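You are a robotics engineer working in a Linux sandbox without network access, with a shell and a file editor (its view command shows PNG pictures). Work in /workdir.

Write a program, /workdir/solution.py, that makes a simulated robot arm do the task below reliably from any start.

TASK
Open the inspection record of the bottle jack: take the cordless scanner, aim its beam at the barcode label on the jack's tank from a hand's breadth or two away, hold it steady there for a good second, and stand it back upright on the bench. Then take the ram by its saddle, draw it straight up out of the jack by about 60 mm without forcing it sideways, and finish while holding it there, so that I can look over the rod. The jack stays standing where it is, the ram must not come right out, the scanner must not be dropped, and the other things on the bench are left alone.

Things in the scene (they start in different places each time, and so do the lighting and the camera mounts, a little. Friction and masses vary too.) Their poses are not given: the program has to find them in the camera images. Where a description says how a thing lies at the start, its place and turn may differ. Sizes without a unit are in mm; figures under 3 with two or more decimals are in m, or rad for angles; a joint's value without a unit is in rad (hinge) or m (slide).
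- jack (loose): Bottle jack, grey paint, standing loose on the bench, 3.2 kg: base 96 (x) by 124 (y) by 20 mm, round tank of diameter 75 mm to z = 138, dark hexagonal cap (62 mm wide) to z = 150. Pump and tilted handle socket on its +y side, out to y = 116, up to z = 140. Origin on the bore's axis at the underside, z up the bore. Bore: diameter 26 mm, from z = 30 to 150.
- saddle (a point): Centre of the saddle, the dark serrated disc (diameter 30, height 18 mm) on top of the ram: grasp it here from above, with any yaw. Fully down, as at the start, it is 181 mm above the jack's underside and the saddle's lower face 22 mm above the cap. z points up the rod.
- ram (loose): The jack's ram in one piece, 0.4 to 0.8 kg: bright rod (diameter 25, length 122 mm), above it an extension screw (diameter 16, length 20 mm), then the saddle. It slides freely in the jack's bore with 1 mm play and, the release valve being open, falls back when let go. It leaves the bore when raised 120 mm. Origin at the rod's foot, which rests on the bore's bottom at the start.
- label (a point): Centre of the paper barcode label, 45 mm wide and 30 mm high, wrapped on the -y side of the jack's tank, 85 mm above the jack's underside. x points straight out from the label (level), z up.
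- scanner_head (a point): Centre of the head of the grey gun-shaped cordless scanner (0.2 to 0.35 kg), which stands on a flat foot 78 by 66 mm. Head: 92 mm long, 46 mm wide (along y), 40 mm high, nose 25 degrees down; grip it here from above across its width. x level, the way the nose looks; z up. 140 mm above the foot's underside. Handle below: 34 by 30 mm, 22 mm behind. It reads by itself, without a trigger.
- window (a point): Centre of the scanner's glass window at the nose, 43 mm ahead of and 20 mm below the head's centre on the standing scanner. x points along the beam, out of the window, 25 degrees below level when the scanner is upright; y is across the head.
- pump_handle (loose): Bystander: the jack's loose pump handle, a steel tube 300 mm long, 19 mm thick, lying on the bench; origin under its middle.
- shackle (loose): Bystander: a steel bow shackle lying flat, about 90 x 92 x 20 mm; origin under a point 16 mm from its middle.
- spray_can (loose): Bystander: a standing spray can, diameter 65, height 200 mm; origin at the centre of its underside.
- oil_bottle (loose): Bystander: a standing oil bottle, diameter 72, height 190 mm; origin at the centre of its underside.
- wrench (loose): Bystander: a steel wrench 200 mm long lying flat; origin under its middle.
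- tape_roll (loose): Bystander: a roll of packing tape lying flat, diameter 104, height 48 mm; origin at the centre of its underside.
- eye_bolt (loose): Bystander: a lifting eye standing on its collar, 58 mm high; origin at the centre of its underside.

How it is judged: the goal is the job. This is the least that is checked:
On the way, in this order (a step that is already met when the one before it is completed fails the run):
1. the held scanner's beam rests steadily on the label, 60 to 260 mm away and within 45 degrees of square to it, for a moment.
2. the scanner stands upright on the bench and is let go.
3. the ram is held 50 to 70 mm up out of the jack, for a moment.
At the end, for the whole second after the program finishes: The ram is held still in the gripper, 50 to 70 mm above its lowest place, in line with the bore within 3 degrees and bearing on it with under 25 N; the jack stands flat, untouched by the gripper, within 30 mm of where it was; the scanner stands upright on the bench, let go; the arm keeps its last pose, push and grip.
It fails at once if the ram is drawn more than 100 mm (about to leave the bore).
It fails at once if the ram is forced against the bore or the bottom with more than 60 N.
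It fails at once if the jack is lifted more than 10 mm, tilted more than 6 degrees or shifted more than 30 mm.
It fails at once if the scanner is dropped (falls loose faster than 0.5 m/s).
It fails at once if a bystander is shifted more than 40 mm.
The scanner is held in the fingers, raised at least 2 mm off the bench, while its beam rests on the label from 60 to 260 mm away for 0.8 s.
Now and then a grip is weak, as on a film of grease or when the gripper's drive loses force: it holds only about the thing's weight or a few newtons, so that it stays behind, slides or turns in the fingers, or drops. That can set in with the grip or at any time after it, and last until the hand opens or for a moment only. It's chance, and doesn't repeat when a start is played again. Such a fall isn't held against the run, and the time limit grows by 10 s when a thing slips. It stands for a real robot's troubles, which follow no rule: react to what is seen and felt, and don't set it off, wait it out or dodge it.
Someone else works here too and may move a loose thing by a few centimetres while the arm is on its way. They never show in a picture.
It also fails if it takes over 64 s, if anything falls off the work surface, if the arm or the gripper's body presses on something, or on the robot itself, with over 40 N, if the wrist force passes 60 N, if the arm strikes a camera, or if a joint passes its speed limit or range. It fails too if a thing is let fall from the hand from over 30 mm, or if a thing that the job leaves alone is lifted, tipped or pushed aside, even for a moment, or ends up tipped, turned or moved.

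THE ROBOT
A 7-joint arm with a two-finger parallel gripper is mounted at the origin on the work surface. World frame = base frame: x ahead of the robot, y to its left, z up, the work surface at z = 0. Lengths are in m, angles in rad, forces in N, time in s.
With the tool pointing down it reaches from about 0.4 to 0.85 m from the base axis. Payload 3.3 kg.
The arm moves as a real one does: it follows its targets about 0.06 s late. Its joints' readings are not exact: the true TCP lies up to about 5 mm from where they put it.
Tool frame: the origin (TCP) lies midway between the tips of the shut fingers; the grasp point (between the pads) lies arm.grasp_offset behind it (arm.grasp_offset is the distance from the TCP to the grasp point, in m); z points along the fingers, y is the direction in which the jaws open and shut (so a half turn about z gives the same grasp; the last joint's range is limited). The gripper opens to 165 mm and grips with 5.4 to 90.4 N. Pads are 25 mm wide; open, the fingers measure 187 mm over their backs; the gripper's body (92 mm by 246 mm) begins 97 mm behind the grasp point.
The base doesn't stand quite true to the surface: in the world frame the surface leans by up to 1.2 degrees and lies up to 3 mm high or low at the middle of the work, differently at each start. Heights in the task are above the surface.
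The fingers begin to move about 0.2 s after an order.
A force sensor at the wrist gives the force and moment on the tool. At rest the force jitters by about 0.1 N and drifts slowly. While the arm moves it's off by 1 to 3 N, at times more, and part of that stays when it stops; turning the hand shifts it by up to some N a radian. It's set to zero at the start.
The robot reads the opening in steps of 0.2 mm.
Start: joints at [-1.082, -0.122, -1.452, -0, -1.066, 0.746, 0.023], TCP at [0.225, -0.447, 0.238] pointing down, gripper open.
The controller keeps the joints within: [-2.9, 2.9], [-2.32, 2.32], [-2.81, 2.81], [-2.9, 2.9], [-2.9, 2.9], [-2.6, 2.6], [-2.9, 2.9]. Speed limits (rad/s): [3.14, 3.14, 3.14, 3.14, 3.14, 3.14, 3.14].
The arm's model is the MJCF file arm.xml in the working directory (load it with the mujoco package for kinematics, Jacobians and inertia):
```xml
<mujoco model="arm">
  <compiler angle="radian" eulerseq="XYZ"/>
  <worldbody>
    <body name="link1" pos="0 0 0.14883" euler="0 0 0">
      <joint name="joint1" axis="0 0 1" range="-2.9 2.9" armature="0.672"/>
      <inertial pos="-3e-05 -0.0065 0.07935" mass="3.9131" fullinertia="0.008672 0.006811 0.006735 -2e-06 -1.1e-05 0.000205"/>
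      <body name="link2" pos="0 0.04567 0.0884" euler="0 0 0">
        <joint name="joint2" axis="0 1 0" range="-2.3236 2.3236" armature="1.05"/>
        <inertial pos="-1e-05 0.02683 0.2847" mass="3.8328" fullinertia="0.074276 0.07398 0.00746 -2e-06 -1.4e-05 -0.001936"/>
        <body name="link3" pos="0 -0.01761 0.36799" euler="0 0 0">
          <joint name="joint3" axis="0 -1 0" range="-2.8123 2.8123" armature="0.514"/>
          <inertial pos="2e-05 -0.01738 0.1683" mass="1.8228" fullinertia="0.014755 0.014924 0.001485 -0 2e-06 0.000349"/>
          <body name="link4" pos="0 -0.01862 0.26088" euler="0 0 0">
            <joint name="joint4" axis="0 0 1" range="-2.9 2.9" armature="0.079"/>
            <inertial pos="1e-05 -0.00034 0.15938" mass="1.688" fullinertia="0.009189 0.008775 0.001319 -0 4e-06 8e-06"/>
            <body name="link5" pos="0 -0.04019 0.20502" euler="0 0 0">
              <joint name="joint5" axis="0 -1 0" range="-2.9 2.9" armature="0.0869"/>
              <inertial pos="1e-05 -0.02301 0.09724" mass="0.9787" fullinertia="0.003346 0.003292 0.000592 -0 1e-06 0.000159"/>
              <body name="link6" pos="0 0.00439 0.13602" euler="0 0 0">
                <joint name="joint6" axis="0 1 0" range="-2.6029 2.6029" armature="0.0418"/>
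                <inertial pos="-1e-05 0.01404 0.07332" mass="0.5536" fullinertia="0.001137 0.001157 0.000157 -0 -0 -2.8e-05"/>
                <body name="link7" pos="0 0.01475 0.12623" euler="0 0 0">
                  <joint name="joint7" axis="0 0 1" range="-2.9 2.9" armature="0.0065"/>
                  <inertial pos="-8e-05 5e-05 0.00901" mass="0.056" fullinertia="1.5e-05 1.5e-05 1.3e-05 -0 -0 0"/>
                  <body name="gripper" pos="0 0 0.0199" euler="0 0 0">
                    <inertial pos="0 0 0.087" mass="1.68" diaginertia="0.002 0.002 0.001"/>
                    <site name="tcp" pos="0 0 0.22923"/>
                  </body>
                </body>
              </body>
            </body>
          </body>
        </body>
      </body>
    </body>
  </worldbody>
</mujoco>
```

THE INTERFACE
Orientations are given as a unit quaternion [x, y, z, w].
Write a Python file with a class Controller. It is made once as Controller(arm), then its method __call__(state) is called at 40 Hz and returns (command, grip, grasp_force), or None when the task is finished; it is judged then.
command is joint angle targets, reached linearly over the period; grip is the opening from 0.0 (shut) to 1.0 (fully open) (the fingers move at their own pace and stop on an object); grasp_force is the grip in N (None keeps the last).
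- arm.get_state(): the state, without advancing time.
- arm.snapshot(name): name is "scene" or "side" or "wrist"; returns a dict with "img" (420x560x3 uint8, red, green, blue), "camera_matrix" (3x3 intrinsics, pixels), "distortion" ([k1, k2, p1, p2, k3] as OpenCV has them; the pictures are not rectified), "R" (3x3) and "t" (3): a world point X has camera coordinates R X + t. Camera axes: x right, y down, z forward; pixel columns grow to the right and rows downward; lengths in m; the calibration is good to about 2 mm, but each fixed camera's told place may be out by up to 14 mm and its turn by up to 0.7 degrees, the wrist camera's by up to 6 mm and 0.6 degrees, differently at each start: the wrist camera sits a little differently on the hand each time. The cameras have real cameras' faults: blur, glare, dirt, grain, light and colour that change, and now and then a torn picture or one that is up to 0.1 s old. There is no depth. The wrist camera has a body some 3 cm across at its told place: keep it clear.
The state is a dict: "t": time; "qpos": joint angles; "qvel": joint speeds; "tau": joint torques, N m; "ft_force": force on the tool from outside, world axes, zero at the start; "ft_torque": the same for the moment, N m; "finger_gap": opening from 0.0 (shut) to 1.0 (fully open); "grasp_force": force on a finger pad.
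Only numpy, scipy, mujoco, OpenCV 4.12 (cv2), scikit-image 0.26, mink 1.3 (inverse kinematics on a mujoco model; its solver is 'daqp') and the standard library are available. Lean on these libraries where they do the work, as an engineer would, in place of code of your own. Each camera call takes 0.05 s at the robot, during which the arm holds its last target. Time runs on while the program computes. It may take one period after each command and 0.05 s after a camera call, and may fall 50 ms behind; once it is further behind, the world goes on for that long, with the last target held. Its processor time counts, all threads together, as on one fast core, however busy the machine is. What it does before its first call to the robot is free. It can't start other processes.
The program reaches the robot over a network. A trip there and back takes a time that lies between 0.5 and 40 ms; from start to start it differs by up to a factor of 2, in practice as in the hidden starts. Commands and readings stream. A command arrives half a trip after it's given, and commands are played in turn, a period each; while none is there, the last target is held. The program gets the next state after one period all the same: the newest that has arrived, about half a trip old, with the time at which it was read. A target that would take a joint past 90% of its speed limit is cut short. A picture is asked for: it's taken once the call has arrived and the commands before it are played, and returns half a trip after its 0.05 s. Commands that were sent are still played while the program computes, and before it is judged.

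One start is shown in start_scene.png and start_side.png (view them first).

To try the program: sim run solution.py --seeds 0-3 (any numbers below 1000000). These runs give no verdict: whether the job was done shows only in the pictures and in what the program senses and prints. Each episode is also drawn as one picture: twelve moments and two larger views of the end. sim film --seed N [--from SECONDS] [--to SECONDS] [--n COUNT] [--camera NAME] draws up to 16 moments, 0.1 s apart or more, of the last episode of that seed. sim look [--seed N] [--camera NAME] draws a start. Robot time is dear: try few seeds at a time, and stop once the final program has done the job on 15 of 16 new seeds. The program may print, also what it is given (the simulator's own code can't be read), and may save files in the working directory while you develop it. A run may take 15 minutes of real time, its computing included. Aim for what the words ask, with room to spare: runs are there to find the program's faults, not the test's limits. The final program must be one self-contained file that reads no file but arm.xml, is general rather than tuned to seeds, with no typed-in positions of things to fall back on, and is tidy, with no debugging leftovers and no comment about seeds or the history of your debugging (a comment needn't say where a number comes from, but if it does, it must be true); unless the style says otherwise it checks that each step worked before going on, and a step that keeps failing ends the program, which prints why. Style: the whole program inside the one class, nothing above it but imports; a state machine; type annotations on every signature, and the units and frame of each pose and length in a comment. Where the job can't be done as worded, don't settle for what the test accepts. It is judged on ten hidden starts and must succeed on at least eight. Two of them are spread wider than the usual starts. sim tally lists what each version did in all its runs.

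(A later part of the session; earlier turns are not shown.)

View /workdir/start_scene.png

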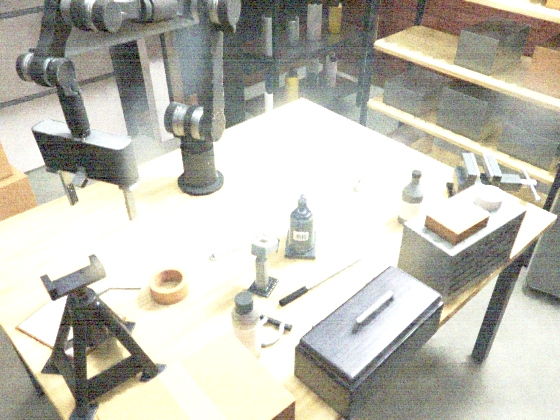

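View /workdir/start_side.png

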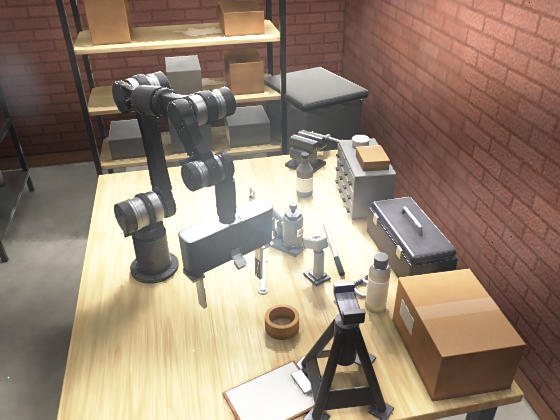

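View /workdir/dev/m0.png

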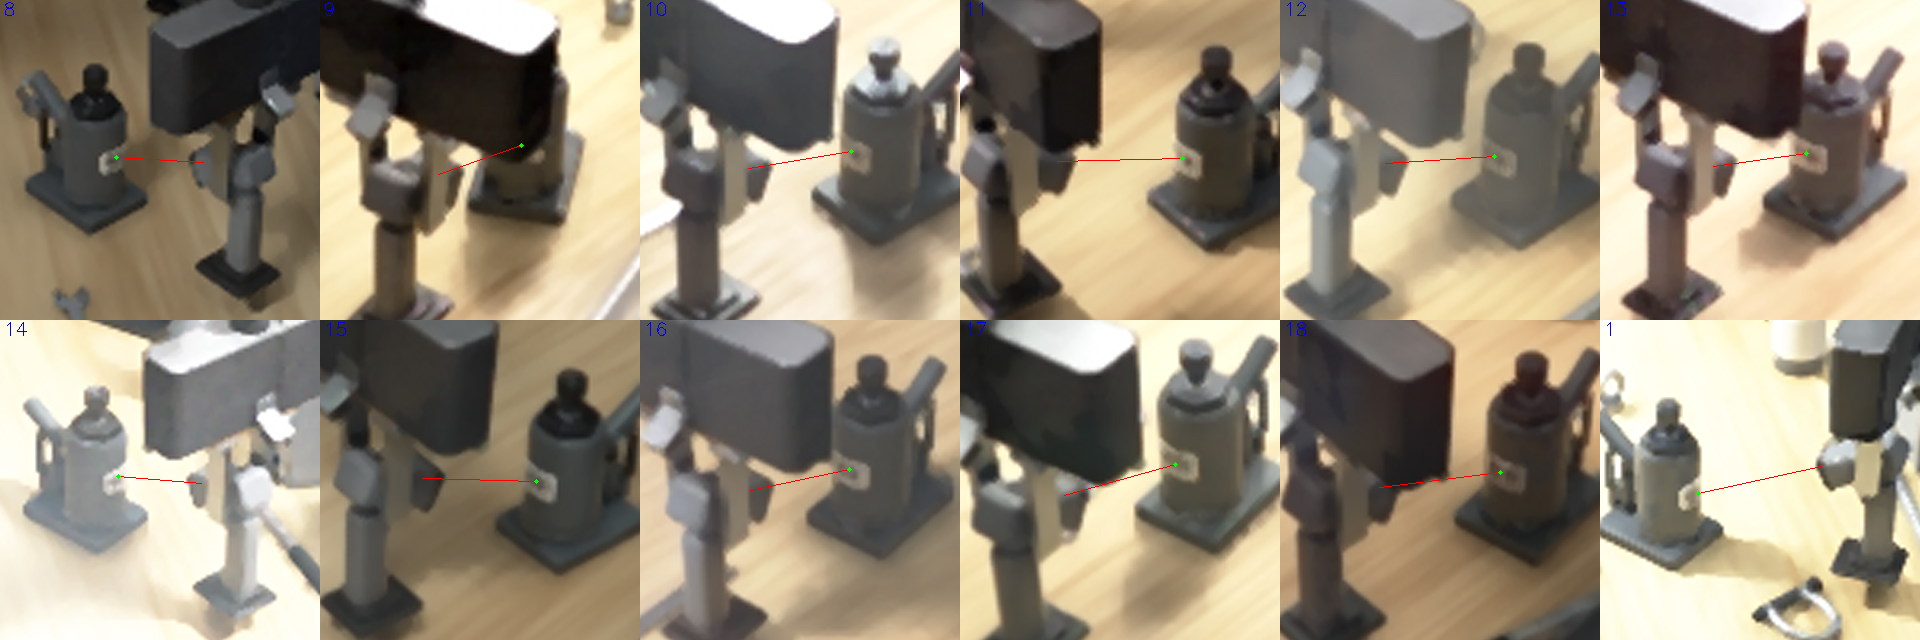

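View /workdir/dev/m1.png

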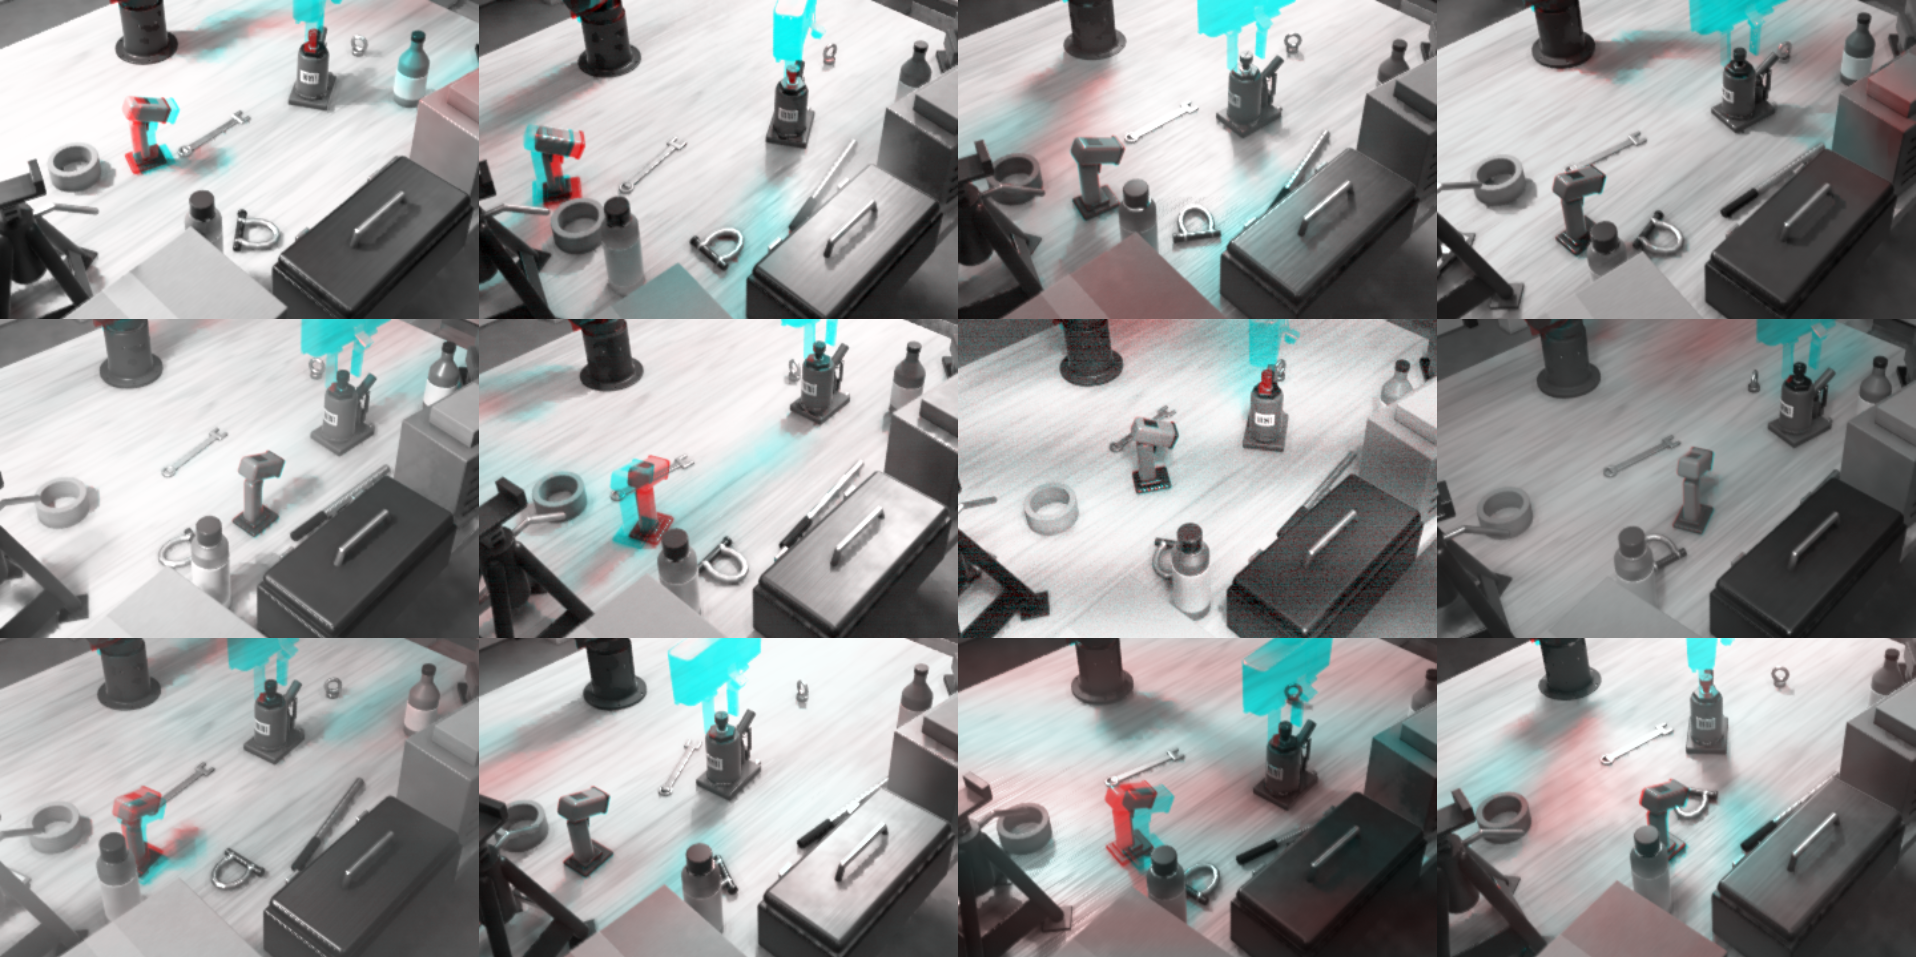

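```bash
cd /workdir; sim run solution.py --seeds 100-107
```

```text
seed 100: ran (47.66 s, 4.02 s of it while the program computed)
  peaks (forces smoothed over 0.04 s; joint_speed as a share of its limit): {'wrist_N': 7.51, 'joint_speed': 0.76}
  printed:
     16.0 s: the grip is weak; taking it anew
     25.7 s: label scanned, the beam 4 mm from its centre
     46.3 s: holding the ram 60 mm up
seed 101: ran (44.93 s, 4.36 s of it while the program computed)
  peaks (forces smoothed over 0.04 s; joint_speed as a share of its limit): {'wrist_N': 5.83, 'joint_speed': 0.74}
  printed:
     24.5 s: label scanned, the beam 1 mm from its centre
     43.6 s: holding the ram 60 mm up
seed 102: ran (42.31 s, 4.65 s of it while the program computed)
  peaks (forces smoothed over 0.04 s; joint_speed as a share of its limit): {'wrist_N': 6.02, 'joint_speed': 0.79}; upsets: ['scanner was moved 26 mm at 12.4 s']
  printed:
     23.3 s: label scanned, the beam 1 mm from its centre
     41.0 s: holding the ram 59 mm up
seed 103: ran (42.28 s, 4.33 s of it while the program computed)
  peaks (forces smoothed over 0.04 s; joint_speed as a share of its limit): {'wrist_N': 6.74, 'joint_speed': 0.79}; upsets: ['scanner was moved 18 mm at 12.0 s']
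  printed:
     23.4 s: label scanned, the beam 2 mm from its centre
     40.9 s: holding the ram 59 mm up
seed 104: ran (38.13 s, 3.78 s of it while the program computed)
  peaks (forces smoothed over 0.04 s; joint_speed as a share of its limit): {'wrist_N': 6.29, 'joint_speed': 0.77}
  printed:
     19.7 s: label scanned, the beam 1 mm from its centre
     36.8 s: holding the ram 60 mm up
seed 105: ran (41.48 s, 3.52 s of it while the program computed)
  peaks (forces smoothed over 0.04 s; joint_speed as a share of its limit): {'wrist_N': 7.31, 'joint_speed': 0.72}; upsets: ['scanner was moved 29 mm at 11.4 s']
  printed:
     22.4 s: label scanned, the beam 1 mm from its centre
     40.1 s: holding the ram 59 mm up
seed 106: ran (43.3 s, 3.58 s of it while the program computed)
  peaks (forces smoothed over 0.04 s; joint_speed as a share of its limit): {'wrist_N': 5.81, 'joint_speed': 0.83}
  printed:
     21.8 s: label scanned, the beam 1 mm from its centre
     36.1 s: the grip is weak; taking it anew
     42.0 s: holding the ram 60 mm up
seed 107: ran (38.57 s, 3.79 s of it while the program computed)
  peaks (forces smoothed over 0.04 s; joint_speed as a share of its limit): {'wrist_N': 7.14, 'joint_speed': 0.77}
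  printed:
     20.4 s: label scanned, the beam 2 mm from its centre
     37.2 s: holding the ram 60 mm up
seed 100 drawn, picture: /workdir/pics/film_37_100.png
seed 101 drawn, picture: /workdir/pics/film_37_101.png
seed 102 drawn, picture: /workdir/pics/film_37_102.png
seed 103 drawn, picture: /workdir/pics/film_37_103.png
seed 104 drawn, picture: /workdir/pics/film_37_104.png
seed 105 drawn, picture: /workdir/pics/film_37_105.png
seed 106 drawn, picture: /workdir/pics/film_37_106.png
seed 107 drawn, picture: /workdir/pics/film_37_107.png
8 run
```

```bash
cd /workdir; sim run solution.py --seeds 108-115; python - <<'E'
import cv2,glob,numpy as np
for k,r in enumerate((range(100,108),range(108,116))):
    t=[]
    for s in r:
        im=cv2.imread(glob.glob(f'pics/film_*_{s}.png')[0])
        a=cv2.resize(im[:225,:300],None,fx=1,fy=1);b=im[450:675,900:];e=im[675:,690:1190]
        x=np.hstack([np.vstack([a,b]),e]);cv2.putText(x,str(s),(310,40),0,1,(0,255,255),2);t.append(x)
    cv2.imwrite(f'dev/m{k}.png',np.vstack([np.hstack(t[i:i+2]) for i in range(0,8,2)]))
E
```

View /workdir/dev/m0.png

View /workdir/dev/m1.png

```text
seed 108: ran (40.93 s, 3.42 s of it while the program computed)
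  peaks (forces smoothed over 0.04 s; joint_speed as a share of its limit): {'wrist_N': 8.15, 'joint_speed': 0.75}; upsets: ['scanner was moved 27 mm at 11.0 s']
  printed:
     22.1 s: label scanned, the beam 2 mm from its centre
     39.6 s: holding the ram 59 mm up
seed 109: ran (38.39 s, 3.3 s of it while the program computed)
  peaks (forces smoothed over 0.04 s; joint_speed as a share of its limit): {'wrist_N': 8.69, 'joint_speed': 0.67}
  printed:
     20.2 s: label scanned, the beam 1 mm from its centre
     37.0 s: holding the ram 60 mm up
seed 110: ran (43.8 s, 3.79 s of it while the program computed)
  peaks (forces smoothed over 0.04 s; joint_speed as a share of its limit): {'wrist_N': 7.08, 'joint_speed': 0.72}
  printed:
     22.5 s: label scanned, the beam 1 mm from its centre
     42.5 s: holding the ram 60 mm up
seed 111: ran (39.25 s, 3.46 s of it while the program computed)
  peaks (forces smoothed over 0.04 s; joint_speed as a share of its limit): {'wrist_N': 6.68, 'joint_speed': 0.76}
  printed:
     20.9 s: label scanned, the beam 1 mm from its centre
     37.9 s: holding the ram 60 mm up
seed 112: ran (42.55 s, 2.67 s of it while the program computed)
  peaks (forces smoothed over 0.04 s; joint_speed as a share of its limit): {'wrist_N': 7.13, 'joint_speed': 0.71}
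  printed:
     21.8 s: label scanned, the beam 2 mm from its centre
     41.2 s: holding the ram 59 mm up
seed 113: ran (48.08 s, 3.02 s of it while the program computed)
  peaks (forces smoothed over 0.04 s; joint_speed as a share of its limit): {'wrist_N': 6.61, 'joint_speed': 0.67}
  printed:
     20.1 s: label scanned, the beam 2 mm from its centre
     36.1 s: the ram slipped; going to 'release_ram'
     46.7 s: holding the ram 56 mm up
seed 114: ran (42.32 s, 2.67 s of it while the program computed)
  peaks (forces smoothed over 0.04 s; joint_speed as a share of its limit): {'wrist_N': 6.01, 'joint_speed': 0.73}
  printed:
     21.7 s: label scanned, the beam 4 mm from its centre
     41.0 s: holding the ram 59 mm up
seed 115: ran (52.18 s, 3.21 s of it while the program computed)
  peaks (forces smoothed over 0.04 s; joint_speed as a share of its limit): {'wrist_N': 7.8, 'joint_speed': 0.77}
  printed:
     20.1 s: label scanned, the beam 2 mm from its centre
     34.3 s: the grip is weak; taking it anew
     40.3 s: the ram slipped; going to 'release_ram'
     50.8 s: holding the ram 59 mm up
seed 108 drawn, picture: /workdir/pics/film_45_108.png
seed 109 drawn, picture: /workdir/pics/film_45_109.png
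seed 110 drawn, picture: /workdir/pics/film_45_110.png
seed 111 drawn, picture: /workdir/pics/film_45_111.png
seed 112 drawn, picture: /workdir/pics/film_45_112.png
seed 113 drawn, picture: /workdir/pics/film_45_113.png
seed 114 drawn, picture: /workdir/pics/film_45_114.png
seed 115 drawn, picture: /workdir/pics/film_45_115.png
8 run
```

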